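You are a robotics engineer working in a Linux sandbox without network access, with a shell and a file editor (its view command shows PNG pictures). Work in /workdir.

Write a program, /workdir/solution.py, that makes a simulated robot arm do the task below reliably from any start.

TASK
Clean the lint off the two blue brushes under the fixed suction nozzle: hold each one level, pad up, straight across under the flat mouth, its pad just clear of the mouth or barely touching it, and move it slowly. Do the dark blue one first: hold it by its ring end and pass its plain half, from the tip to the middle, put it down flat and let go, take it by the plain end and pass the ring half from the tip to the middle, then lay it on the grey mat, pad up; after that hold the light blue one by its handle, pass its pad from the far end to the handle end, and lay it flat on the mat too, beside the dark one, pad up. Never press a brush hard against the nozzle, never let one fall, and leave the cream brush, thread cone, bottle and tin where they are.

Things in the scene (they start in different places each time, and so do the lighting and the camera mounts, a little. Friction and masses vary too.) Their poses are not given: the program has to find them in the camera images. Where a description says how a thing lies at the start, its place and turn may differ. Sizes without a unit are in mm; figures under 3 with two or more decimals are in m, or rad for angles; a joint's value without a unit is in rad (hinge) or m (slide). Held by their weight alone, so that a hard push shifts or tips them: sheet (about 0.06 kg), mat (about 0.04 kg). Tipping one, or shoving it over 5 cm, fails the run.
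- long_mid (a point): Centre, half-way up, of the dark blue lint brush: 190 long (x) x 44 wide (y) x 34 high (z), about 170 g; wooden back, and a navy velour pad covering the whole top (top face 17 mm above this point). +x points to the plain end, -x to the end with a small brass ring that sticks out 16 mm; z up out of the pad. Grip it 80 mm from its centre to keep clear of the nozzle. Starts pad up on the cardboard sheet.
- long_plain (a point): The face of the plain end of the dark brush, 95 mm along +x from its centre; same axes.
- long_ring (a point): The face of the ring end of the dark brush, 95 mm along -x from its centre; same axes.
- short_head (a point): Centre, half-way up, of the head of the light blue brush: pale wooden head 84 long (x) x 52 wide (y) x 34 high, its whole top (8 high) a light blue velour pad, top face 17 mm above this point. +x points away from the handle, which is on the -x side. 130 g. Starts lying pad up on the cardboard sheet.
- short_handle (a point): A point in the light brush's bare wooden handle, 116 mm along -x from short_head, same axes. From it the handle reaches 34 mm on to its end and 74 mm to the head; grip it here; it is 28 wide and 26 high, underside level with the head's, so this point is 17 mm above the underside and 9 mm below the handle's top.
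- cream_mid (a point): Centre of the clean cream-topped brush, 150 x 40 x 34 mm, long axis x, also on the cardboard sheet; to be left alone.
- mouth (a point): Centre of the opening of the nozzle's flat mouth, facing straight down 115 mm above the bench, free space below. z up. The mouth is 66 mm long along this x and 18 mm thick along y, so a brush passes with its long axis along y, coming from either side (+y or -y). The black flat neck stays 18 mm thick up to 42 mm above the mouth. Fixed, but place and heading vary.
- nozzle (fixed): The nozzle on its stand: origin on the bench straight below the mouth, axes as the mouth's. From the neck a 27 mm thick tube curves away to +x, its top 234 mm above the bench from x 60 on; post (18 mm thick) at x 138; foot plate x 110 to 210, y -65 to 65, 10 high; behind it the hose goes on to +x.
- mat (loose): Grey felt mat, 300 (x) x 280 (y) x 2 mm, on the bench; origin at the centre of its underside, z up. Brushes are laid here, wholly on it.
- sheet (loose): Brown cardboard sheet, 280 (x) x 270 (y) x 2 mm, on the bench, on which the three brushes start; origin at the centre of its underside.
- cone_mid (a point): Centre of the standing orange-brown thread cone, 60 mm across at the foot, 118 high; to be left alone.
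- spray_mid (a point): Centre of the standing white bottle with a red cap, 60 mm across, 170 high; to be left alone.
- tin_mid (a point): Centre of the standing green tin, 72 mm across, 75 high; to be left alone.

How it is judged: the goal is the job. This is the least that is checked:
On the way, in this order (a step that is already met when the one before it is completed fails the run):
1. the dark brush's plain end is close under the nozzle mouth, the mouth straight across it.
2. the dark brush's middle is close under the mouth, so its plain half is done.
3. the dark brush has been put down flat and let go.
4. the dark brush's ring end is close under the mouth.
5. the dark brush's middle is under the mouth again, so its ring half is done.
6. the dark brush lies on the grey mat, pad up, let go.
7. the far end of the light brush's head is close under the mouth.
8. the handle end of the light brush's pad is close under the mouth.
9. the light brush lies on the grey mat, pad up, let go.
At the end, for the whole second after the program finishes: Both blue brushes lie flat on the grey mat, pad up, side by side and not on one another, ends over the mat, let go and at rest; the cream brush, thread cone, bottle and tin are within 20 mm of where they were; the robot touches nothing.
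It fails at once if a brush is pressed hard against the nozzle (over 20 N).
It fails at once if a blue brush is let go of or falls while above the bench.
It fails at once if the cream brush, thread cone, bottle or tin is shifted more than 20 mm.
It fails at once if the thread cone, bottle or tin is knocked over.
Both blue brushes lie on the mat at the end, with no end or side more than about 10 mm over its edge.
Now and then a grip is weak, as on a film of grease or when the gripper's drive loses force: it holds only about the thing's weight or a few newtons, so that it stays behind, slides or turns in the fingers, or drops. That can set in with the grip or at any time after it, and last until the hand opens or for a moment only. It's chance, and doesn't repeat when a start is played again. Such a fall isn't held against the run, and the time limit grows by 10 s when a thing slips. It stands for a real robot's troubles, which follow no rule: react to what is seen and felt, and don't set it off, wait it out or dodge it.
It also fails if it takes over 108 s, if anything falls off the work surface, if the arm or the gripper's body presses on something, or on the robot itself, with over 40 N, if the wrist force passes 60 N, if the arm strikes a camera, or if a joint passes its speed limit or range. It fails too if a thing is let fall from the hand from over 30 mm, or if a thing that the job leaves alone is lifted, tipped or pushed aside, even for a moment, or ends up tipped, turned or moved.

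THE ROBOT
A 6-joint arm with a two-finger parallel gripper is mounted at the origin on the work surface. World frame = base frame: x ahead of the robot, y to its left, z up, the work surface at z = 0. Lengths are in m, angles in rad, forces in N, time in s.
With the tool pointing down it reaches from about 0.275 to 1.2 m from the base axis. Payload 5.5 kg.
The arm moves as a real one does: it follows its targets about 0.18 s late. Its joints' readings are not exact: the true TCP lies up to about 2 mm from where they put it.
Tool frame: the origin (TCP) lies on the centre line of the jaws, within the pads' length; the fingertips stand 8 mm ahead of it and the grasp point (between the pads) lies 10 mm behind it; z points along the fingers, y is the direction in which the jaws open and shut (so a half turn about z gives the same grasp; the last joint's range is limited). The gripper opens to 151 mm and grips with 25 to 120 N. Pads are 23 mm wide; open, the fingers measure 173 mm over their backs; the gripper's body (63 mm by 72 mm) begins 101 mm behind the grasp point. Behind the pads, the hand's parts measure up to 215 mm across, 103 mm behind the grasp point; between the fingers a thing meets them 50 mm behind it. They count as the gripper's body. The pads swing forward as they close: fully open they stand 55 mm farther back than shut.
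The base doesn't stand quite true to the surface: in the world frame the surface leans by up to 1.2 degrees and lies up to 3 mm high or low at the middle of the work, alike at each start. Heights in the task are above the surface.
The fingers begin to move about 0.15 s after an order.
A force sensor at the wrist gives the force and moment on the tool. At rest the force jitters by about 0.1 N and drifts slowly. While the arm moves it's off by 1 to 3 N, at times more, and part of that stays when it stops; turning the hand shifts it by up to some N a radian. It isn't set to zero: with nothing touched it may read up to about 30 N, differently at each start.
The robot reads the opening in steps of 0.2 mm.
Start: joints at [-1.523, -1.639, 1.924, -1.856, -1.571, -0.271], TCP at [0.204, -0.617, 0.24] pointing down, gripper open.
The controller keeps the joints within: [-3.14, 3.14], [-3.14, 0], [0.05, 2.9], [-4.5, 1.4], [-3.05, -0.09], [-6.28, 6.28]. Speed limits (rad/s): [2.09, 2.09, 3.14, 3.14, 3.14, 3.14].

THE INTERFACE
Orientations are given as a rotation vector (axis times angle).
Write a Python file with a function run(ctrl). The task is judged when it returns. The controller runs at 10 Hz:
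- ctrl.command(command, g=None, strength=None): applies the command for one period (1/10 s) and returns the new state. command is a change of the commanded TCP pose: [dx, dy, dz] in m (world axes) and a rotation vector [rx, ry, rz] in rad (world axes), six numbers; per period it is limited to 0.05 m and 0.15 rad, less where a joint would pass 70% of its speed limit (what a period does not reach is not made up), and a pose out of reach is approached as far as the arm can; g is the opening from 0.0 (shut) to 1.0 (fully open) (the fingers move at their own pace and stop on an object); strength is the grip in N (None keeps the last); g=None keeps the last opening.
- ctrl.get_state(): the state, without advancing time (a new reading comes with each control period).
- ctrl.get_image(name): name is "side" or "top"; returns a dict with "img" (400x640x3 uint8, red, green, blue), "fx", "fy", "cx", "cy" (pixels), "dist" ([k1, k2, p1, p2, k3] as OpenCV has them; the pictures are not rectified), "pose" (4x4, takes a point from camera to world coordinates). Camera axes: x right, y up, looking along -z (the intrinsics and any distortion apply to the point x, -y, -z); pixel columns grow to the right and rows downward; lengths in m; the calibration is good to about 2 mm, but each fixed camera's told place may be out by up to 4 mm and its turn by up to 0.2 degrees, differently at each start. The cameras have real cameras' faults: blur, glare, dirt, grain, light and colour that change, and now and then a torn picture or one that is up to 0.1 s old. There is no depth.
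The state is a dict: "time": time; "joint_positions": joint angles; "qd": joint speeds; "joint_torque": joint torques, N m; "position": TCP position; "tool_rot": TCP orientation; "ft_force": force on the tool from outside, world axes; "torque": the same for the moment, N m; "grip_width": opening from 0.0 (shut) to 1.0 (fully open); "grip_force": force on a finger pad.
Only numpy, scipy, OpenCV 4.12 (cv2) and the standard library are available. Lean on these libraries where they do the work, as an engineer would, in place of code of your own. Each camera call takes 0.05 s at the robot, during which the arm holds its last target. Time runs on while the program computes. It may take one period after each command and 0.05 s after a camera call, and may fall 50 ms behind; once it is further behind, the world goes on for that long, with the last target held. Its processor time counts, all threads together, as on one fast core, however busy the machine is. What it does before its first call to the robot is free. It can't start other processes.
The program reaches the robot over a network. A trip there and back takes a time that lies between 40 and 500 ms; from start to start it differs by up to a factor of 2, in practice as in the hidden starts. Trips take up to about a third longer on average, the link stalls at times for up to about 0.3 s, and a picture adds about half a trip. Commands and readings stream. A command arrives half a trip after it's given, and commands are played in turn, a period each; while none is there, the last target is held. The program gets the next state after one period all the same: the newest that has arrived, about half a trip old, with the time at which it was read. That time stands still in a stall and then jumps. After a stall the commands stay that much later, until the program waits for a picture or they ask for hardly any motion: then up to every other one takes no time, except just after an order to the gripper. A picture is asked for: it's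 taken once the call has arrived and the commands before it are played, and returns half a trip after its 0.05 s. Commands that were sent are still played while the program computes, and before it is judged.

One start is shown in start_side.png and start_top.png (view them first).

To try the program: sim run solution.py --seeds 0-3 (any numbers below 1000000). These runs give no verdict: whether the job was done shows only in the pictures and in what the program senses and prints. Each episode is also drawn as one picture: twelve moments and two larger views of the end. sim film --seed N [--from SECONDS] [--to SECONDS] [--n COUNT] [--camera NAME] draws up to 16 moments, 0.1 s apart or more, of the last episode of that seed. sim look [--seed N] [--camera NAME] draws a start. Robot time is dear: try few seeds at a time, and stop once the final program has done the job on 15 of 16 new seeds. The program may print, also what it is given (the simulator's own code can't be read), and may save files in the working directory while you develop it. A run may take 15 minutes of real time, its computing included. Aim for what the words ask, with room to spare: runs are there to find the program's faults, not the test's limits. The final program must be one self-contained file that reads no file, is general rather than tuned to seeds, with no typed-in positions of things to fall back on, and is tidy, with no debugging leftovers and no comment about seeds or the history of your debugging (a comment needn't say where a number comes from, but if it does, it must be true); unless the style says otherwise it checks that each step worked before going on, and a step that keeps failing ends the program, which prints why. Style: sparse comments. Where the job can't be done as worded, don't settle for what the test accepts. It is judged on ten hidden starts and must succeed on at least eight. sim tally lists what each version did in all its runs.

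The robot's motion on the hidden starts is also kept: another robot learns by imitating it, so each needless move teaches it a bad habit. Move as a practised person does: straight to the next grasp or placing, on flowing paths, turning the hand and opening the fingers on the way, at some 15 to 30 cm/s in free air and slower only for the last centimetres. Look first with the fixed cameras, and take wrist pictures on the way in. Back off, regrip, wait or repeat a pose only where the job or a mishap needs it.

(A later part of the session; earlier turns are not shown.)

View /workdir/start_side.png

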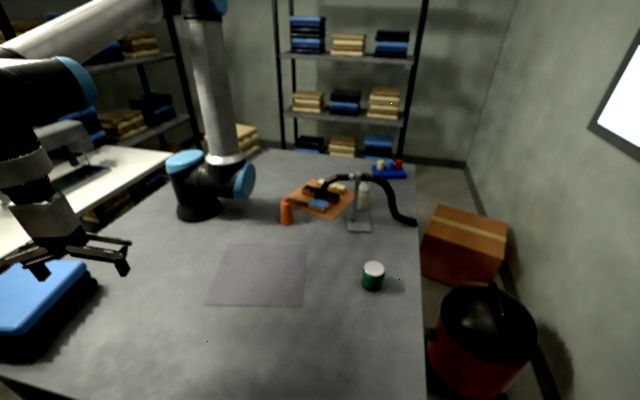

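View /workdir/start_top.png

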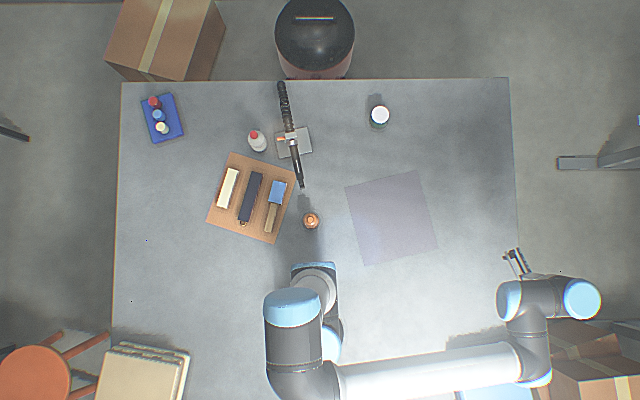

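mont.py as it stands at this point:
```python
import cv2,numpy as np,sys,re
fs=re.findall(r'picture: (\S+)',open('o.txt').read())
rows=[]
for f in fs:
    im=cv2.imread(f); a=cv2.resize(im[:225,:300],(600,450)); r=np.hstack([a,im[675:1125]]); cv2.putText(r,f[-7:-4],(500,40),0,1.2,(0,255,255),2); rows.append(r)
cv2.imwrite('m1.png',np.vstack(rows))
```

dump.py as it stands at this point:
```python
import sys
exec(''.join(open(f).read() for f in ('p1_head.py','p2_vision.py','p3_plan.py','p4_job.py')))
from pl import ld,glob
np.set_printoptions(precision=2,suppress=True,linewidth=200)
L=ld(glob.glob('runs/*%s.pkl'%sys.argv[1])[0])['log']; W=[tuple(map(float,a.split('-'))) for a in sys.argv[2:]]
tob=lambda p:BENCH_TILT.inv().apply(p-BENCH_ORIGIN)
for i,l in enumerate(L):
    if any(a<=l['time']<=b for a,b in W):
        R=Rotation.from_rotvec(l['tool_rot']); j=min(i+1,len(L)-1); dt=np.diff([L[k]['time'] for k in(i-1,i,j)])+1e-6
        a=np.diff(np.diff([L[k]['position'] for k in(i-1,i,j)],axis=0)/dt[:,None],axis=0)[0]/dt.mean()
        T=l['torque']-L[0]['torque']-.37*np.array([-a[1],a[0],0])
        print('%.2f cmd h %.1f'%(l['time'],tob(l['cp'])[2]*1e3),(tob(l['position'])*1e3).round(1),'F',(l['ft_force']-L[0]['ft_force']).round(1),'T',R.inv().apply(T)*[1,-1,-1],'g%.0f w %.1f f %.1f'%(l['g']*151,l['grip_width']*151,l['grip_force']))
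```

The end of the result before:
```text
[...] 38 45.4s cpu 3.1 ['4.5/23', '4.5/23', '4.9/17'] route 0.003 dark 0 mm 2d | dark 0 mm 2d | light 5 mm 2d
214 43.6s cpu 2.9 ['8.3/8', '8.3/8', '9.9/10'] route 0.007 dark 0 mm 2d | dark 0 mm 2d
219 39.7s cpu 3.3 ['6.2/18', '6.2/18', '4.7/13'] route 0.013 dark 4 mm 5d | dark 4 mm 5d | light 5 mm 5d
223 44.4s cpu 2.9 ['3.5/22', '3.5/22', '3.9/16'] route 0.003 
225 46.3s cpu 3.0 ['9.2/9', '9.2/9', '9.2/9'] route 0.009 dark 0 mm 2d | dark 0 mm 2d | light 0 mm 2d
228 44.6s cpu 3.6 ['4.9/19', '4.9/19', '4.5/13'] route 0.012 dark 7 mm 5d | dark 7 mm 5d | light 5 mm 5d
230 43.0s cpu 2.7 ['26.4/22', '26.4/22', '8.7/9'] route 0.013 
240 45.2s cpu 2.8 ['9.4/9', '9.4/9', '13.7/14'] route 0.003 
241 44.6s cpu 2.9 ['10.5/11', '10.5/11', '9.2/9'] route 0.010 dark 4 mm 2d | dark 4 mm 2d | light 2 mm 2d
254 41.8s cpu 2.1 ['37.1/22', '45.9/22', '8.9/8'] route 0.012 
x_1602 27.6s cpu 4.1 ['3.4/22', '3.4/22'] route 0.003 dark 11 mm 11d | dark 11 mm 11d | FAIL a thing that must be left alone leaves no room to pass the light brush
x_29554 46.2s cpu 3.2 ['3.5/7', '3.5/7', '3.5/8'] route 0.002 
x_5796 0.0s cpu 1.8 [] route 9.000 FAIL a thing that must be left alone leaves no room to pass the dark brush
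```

```bash
cd /workdir; (sim run solution.py --seeds 30; sim run solution.py --seeds 500-502) | tee o.txt | grep -v drawn; python3 mont.py
```

View /workdir/m1.png

```text
seed 30: ran (58.81 s, 2.17 s of it while the program computed)
  peaks (forces smoothed over 0.04 s; joint_speed as a share of its limit): {'wrist_N': 26.26, 'joint_speed': 0.43}
  printed:
    To clear a thing in the way, the dark brush passes 7 mm off centre and 5 degrees off square
    To clear a thing in the way, the dark brush passes 7 mm off centre and 5 degrees off square
    To clear a thing in the way, the light brush passes 7 mm off centre and 11 degrees off square
1 run
seed 500: ran (51.15 s, 1.64 s of it while the program computed)
  peaks (forces smoothed over 0.04 s; joint_speed as a share of its limit): {'wrist_N': 25.3, 'joint_speed': 0.38}
seed 501: stopped at 8.48 s: the force at the wrist passed 60 N (8.48 s, 0.68 s of it while the program computed)
  peaks (forces smoothed over 0.04 s; joint_speed as a share of its limit): {'wrist_N': 63.14, 'joint_speed': 0.42}
  printed:
    The dark brush slipped at 7.6 s: the grip has given way
seed 502: ran (51.23 s, 1.06 s of it while the program computed)
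  peaks (forces smoothed over 0.04 s; joint_speed as a share of its limit): {'wrist_N': 27.99, 'joint_speed': 0.36}
3 run
```

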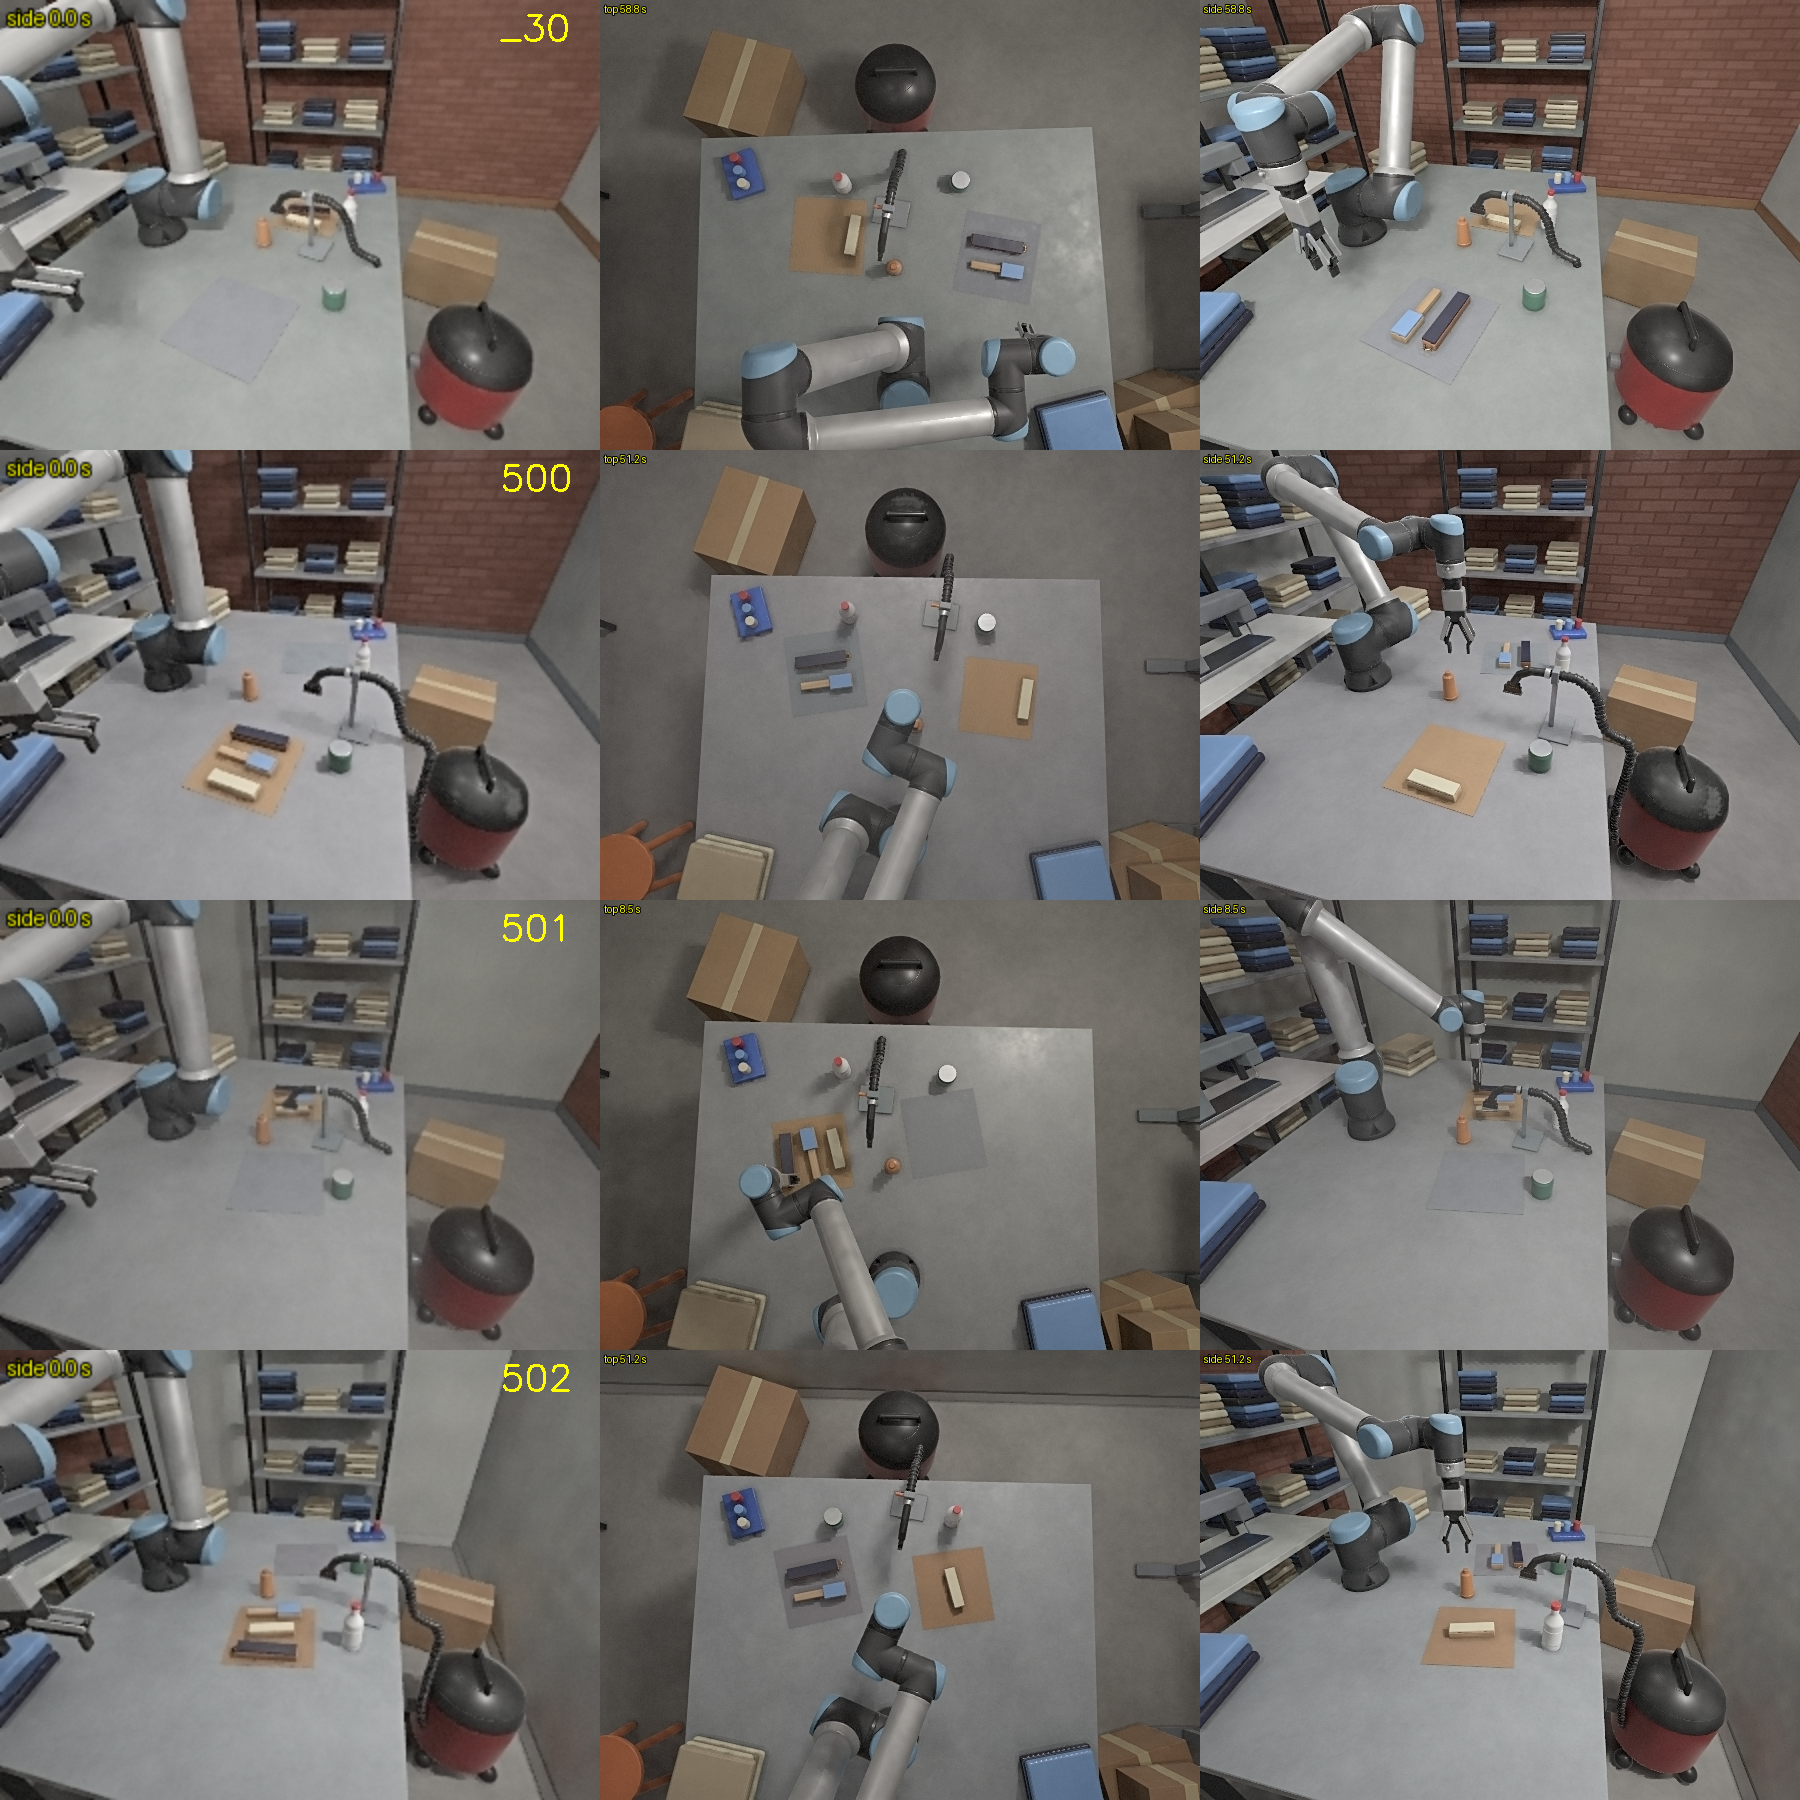

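```bash
cd /workdir; sim film --seed 501 --from 6.9 --to 8.4 --n 16 --camera side; sim film --seed 501 --from 6.9 --to 8.4 --n 4 --camera top; python3 dump.py 22064 21.4-25; echo;  python3 dump.py 11082 5.6-8.5; echo; python3 dump.py 11082 35.3-38.2
```

```text
picture: /workdir/pics/part_7_501.png
picture: /workdir/pics/part_8_501.png
21.48 cmd h 10.5 [ 638.4 -309.3   25.7] F [-1.2 -0.9 -0.9] T [-0.16  0.05  0.44] g74 w 74.0 f 0.0
21.58 cmd h 10.5 [ 638.8 -309.2   18.4] F [-0.9 -1.2 -0.8] T [-0.16  0.07  0.44] g74 w 74.0 f 0.0
21.68 cmd h 10.5 [ 639.  -309.1   14.3] F [-1.1 -1.1 -0.3] T [-0.16  0.06  0.44] g0 w 74.0 f 0.0
22.12 cmd h 10.5 [ 639.2 -309.2   10.6] F [-1.2 -1.3  0.1] T [-0.2   0.04  0.45] g0 w 47.7 f 0.0
22.21 cmd h 10.5 [ 639.8 -309.7   11.3] F [-2.4 -0.   9.4] T [0.21 0.47 0.41] g0 w 40.7 f 92.2
22.31 cmd h 11.1 [ 639.8 -309.7   11.3] F [-2.3 -0.4 10.3] T [0.19 0.37 0.41] g0 w 40.7 f 92.2
22.42 cmd h 14.3 [ 639.7 -309.6   11.2] F [-1.  -1.3 -0.6] T [-0.21 -0.    0.46] g0 w 42.7 f 38.0
22.50 cmd h 15.8 [ 639.3 -309.3   10.8] F [-0.7 -1.5 -0.3] T [-0.31 -0.05  0.47] g0 w 43.5 f 15.6
22.62 cmd h 16.5 [ 639.1 -309.1   11.6] F [-1.4 -1.  -1.3] T [-0.24  0.12  0.49] g0 w 43.5 f 14.9
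22.72 cmd h 16.2 [ 639.  -309.1   13.5] F [-1.2 -1.1 -1. ] T [-0.19  0.14  0.44] g44 w 43.5 f 14.7
22.82 cmd h 14.8 [ 639.1 -309.1   15. ] F [-1.6 -0.8 -0.8] T [-0.17  0.15  0.44] g44 w 43.5 f 14.6
22.91 cmd h 13.0 [ 639.1 -309.1   15.8] F [-1.8 -1.3 -1. ] T [-0.19  0.15  0.46] g44 w 43.5 f 14.5
23.01 cmd h 11.8 [ 639.1 -309.1   15.7] F [-1.5 -1.2 -1. ] T [-0.2   0.08  0.46] g44 w 43.7 f 6.6
23.12 cmd h 11.5 [ 639.2 -309.2   14.8] F [-1.  -0.6 -0.4] T [-0.15 -0.02  0.45] g44 w 44.0 f 6.4
23.22 cmd h 11.5 [ 639.2 -309.2   13.4] F [-1.5 -1.1 -0.5] T [-0.18 -0.    0.46] g74 w 44.0 f 6.4
23.30 cmd h 11.5 [ 639.1 -309.1   12.4] F [-1.3 -1.  -0.6] T [-0.2  -0.    0.46] g74 w 44.0 f 6.3
23.42 cmd h 11.5 [ 639.1 -309.2   11.8] F [-1.4 -1.2 -0.1] T [-0.19 -0.01  0.45] g74 w 44.0 f 6.4
23.52 cmd h 11.5 [ 639.2 -309.2   11.6] F [-1.7 -0.8  0.3] T [-0.16  0.05  0.44] g74 w 58.1 f 0.0
23.62 cmd h 10.5 [ 639.2 -309.2   11.6] F [-1.5 -1.1  0.2] T [-0.15  0.06  0.44] g0 w 73.3 f 0.0
23.71 cmd h 10.5 [ 639.2 -309.2   11.5] F [-1.3 -1.3  0.2] T [-0.16  0.06  0.44] g0 w 74.0 f 0.0
23.82 cmd h 10.5 [ 639.2 -309.2   11.3] F [-1.4 -1.2 -0.2] T [-0.16  0.06  0.44] g0 w 74.0 f 0.0
23.91 cmd h 10.5 [ 639.2 -309.2   10.9] F [-1.6 -1.1 -0.4] T [-0.16  0.06  0.44] g0 w 61.1 f 0.0
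24.02 cmd h 10.5 [ 639.1 -309.2   10.6] F [-3.   0.2  8.7] T [0.13 0.29 0.46] g0 w 43.7 f 6.4
24.11 cmd h 10.5 [ 639.8 -309.7   11.4] F [-2.5  0.  10.5] T [0.43 0.49 0.4 ] g0 w 40.7 f 92.4
24.22 cmd h 11.1 [ 639.8 -309.7   11.4] F [-2.8  0.1 11.1] T [0.45 0.51 0.4 ] g0 w 40.7 f 92.5
24.32 cmd h 14.3 [ 639.8 -309.7   11.4] F [-2.6  0.  10.8] T [0.44 0.49 0.4 ] g0 w 40.7 f 92.5
24.42 cmd h 21.3 [ 639.8 -309.6   11.4] F [ 0.2 -1.9  4.3] T [-0.48 -0.43  0.42] g0 w 40.7 f 92.1
24.52 cmd h 31.4 [ 639.2 -309.2   11.9] F [-1.5 -1.2 -1.8] T [-0.18 -0.05  0.44] g0 w 40.7 f 92.7
24.60 cmd h 40.8 [ 639.  -308.9   14.1] F [-1.8 -1.3 -2.5] T [-0.15 -0.1   0.43] g0 w 40.7 f 92.8
24.71 cmd h 47.3 [ 638.7 -308.6   20.4] F [-1.9 -0.5 -1.7] T [-0.16 -0.1   0.45] g0 w 40.7 f 92.8
24.81 cmd h 50.8 [ 638.3 -307.6   28.8] F [-1.2 -1.2 -1.7] T [-0.16 -0.08  0.43] g0 w 40.7 f 92.8
24.91 cmd h 52.3 [ 637.1 -305.1   37.4] F [-2.2 -1.3 -0.8] T [-0.14 -0.07  0.43] g0 w 40.7 f 92.8

6.00 cmd h 10.5 [ 491.8 -235.9   11.4] F [-2.9  1.2 16.9] T [1.31 0.91 0.11] g0 w 41.0 f 91.1
6.10 cmd h 11.1 [ 491.8 -235.8   11.3] F [-2.9  1.3 16.9] T [1.31 0.91 0.1 ] g0 w 41.0 f 91.1
6.20 cmd h 14.2 [ 491.8 -235.9   11.4] F [-2.1  0.8 14.8] T [0.99 0.74 0.11] g0 w 41.0 f 91.1
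6.29 cmd h 21.3 [ 491.8 -235.8   11.5] F [-0.5  1.1  4.8] T [0.88 0.01 0.32] g0 w 40.7 f 91.4
6.41 cmd h 32.5 [ 491.1 -235.1   12.7] F [ 0.7 -0.4 -1.6] T [-0.02 -0.02  0.03] g0 w 43.5 f 14.6
6.50 cmd h 38.1 [ 491.1 -235.    16.6] F [ 0.4 -0.5 -1.4] T [-0.04  0.01  0.02] g0 w 43.7 f 11.2
6.60 cmd h 40.3 [ 491.6 -234.9   23.6] F [ 0.4 -0.3 -1.6] T [0.07 0.16 0.07] g0 w 40.2 f 96.7
6.70 cmd h 39.8 [ 492.3 -234.8   31.1] F [ 0.8 -0.7 -0.7] T [0.06 0.16 0.07] g44 w 40.2 f 96.7
6.80 cmd h 36.8 [ 492.9 -234.7   36.3] F [ 0.5 -0.4 -0.4] T [0.06 0.16 0.06] g44 w 40.2 f 96.7
6.90 cmd h 30.9 [ 493.1 -234.6   38.6] F [ 0.2 -0.4 -0.7] T [0.08 0.15 0.07] g44 w 43.0 f 35.1
7.00 cmd h 25.0 [ 493.1 -234.6   38.3] F [ 0.3 -0.5 -0.6] T [0.06 0.1  0.06] g44 w 44.0 f 6.1
7.11 cmd h 20.1 [ 492.9 -234.8   35.1] F [-0.4 -1.   0.2] T [0.07 0.13 0.07] g44 w 44.0 f 6.1
7.21 cmd h 16.2 [ 492.5 -234.8   30.2] F [ 0.1 -0.6 -0.1] T [0.08 0.14 0.07] g44 w 44.0 f 6.1
7.30 cmd h 13.3 [ 492.1 -234.9   25.4] F [ 0.  -0.7 -0.4] T [0.08 0.11 0.06] g44 w 44.0 f 6.1
7.41 cmd h 11.8 [ 491.7 -234.9   20.4] F [ 0.2 -0.5 -0.1] T [0.1  0.11 0.07] g44 w 44.0 f 6.1
7.51 cmd h 11.5 [ 491.4 -235.    16.6] F [ 0.1 -0.6 -0.2] T [0.11 0.1  0.09] g44 w 44.0 f 6.1
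7.61 cmd h 11.5 [ 491.2 -235.    13.9] F [-0.1 -0.6 -0.1] T [0.11 0.09 0.09] g74 w 44.0 f 6.1
7.70 cmd h 11.5 [ 491.4 -235.2   12.8] F [-2.3  2.6 13.1] T [1.63 0.58 0.16] g74 w 44.0 f 7.3
7.80 cmd h 11.5 [ 491.5 -235.4   12.3] F [ 0.4 -0.3  0.5] T [0.14 0.05 0.06] g74 w 45.4 f 0.0
7.90 cmd h 11.5 [ 491.2 -235.2   11.7] F [ 0.2 -0.5  0.5] T [0.05 0.05 0.06] g74 w 60.8 f 0.0
8.00 cmd h 10.5 [ 491.2 -235.1   11.5] F [ 0.3 -0.5  0.7] T [0.04 0.04 0.06] g0 w 73.8 f 0.0
8.22 cmd h 10.5 [ 491.2 -235.2   11. ] F [ 0.2 -0.7  0.3] T [0.05 0.03 0.06] g0 w 69.0 f 0.0
8.32 cmd h 10.5 [ 491.1 -235.1   10.7] F [ 0.4 -0.5  0.1] T [0.02 0.03 0.06] g0 w 52.9 f 0.0
8.43 cmd h 10.5 [ 491.7 -235.8   11.3] F [-2.4  1.4 13.3] T [1.44 0.65 0.11] g0 w 40.7 f 91.7

35.34 cmd h 12.0 [ 476.2 -139.9   21.2] F [ 1.1  0.1 -0.3] T [0.03 0.03 0.2 ] g58 w 58.1 f 0.0
35.44 cmd h 12.0 [ 476.1 -140.    16.3] F [ 0.6  0.8 -0.2] T [0.02 0.03 0.2 ] g0 w 58.1 f 0.0
35.53 cmd h 12.0 [ 476.  -139.9   13.8] F [0.8 0.2 0. ] T [0.03 0.03 0.19] g0 w 58.1 f 0.0
35.65 cmd h 12.0 [ 476.1 -140.    12.5] F [ 1.2  0.5 -0.1] T [0.03 0.02 0.2 ] g0 w 55.4 f 0.0
35.75 cmd h 12.0 [ 476.2 -140.    12.2] F [1.2 0.4 0. ] T [0.03 0.03 0.19] g0 w 39.7 f 0.0
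35.83 cmd h 12.0 [ 476.2 -140.1   12.1] F [-10.1   5.9  39.3] T [-2.98 -3.05 -0.08] g0 w 26.8 f 32.1
35.94 cmd h 12.0 [ 476.9 -140.6   12.8] F [-3.4  3.2 19.4] T [-1.69 -1.46  0.17] g0 w 23.8 f 91.1
36.04 cmd h 12.6 [ 476.9 -140.7   12.8] F [-0.3  1.3 13.1] T [-0.42 -0.58  0.07] g0 w 23.8 f 92.2
36.15 cmd h 15.7 [ 476.4 -140.2   12.2] F [ 2.1 -0.5  1.7] T [0.42 0.19 0.16] g0 w 27.1 f 24.2
36.25 cmd h 17.3 [ 476.2 -140.1   12.4] F [ 1.4  0.4 -0.9] T [0.11 0.07 0.17] g0 w 27.1 f 23.4
36.35 cmd h 17.9 [ 476.1 -140.    13.6] F [ 1.6  0.3 -0.8] T [0.06 0.09 0.17] g0 w 27.1 f 23.3
36.44 cmd h 17.6 [ 476.2 -140.    15.3] F [ 1.6  0.8 -0.3] T [0.01 0.08 0.19] g28 w 27.1 f 23.1
36.55 cmd h 16.3 [ 476.2 -140.    16.8] F [ 1.5  0.5 -0.3] T [0.02 0.1  0.19] g28 w 27.1 f 23.0
36.64 cmd h 14.4 [ 476.3 -140.1   17.4] F [ 1.3  0.6 -0.4] T [0.03 0.09 0.19] g28 w 27.6 f 10.8
36.75 cmd h 13.2 [ 476.2 -140.    17. ] F [ 0.8  0.4 -0.1] T [ 0.04 -0.07  0.19] g28 w 27.8 f 4.9
36.85 cmd h 13.0 [ 476.2 -140.1   15.8] F [ 0.6  0.8 -0. ] T [ 0.05 -0.06  0.19] g28 w 27.8 f 4.9
36.93 cmd h 13.0 [ 476.1 -140.1   14.7] F [0.8 0.3 0. ] T [ 0.06 -0.06  0.18] g58 w 27.8 f 4.9
37.04 cmd h 13.0 [ 476.1 -140.    13.7] F [ 1.   0.5 -0.1] T [ 0.06 -0.06  0.19] g58 w 27.8 f 4.9
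37.14 cmd h 13.0 [ 476.1 -140.    13.2] F [1.  0.8 0.1] T [0.01 0.01 0.2 ] g58 w 29.3 f 0.0
37.24 cmd h 13.0 [ 476.1 -140.    13.1] F [1.  0.8 0.5] T [0.02 0.02 0.2 ] g58 w 44.9 f 0.0
37.34 cmd h 12.0 [ 476.1 -140.1   13. ] F [1.  0.4 0.3] T [0.03 0.03 0.2 ] g0 w 57.9 f 0.0
37.45 cmd h 12.0 [ 476.2 -140.    13. ] F [0.8 0.8 0.3] T [0.03 0.03 0.2 ] g0 w 58.1 f 0.0
37.55 cmd h 12.0 [ 476.2 -140.1   12.6] F [1.2 0.8 0.3] T [0.03 0.03 0.19] g0 w 55.4 f 0.0
37.65 cmd h 12.0 [ 476.2 -140.    12.2] F [ 1.6  0.8 -0. ] T [0.03 0.02 0.19] g0 w 39.7 f 0.0
37.75 cmd h 12.0 [ 476.4 -140.3   12.4] F [-8.4  8.2 37.6] T [-4.03 -2.69  0.19] g0 w 25.1 f 69.5
37.84 cmd h 12.0 [ 476.8 -140.5   12.8] F [-3.5  3.9 19.6] T [-1.99 -1.34  0.21] g0 w 23.8 f 91.5
37.95 cmd h 12.6 [ 476.9 -140.6   12.9] F [-3.9  4.2 19.7] T [-2.04 -1.39  0.21] g0 w 23.8 f 91.5
38.05 cmd h 15.7 [ 476.8 -140.5   12.8] F [-3.1  4.  18.6] T [-1.84 -1.22  0.21] g0 w 23.8 f 91.5
38.14 cmd h 22.8 [ 476.8 -140.5   12.9] F [2.9 0.4 4.8] T [0.3  0.47 0.2 ] g0 w 23.8 f 91.1
```

View /workdir/pics/part_7_501.png

View /workdir/pics/part_8_501.png

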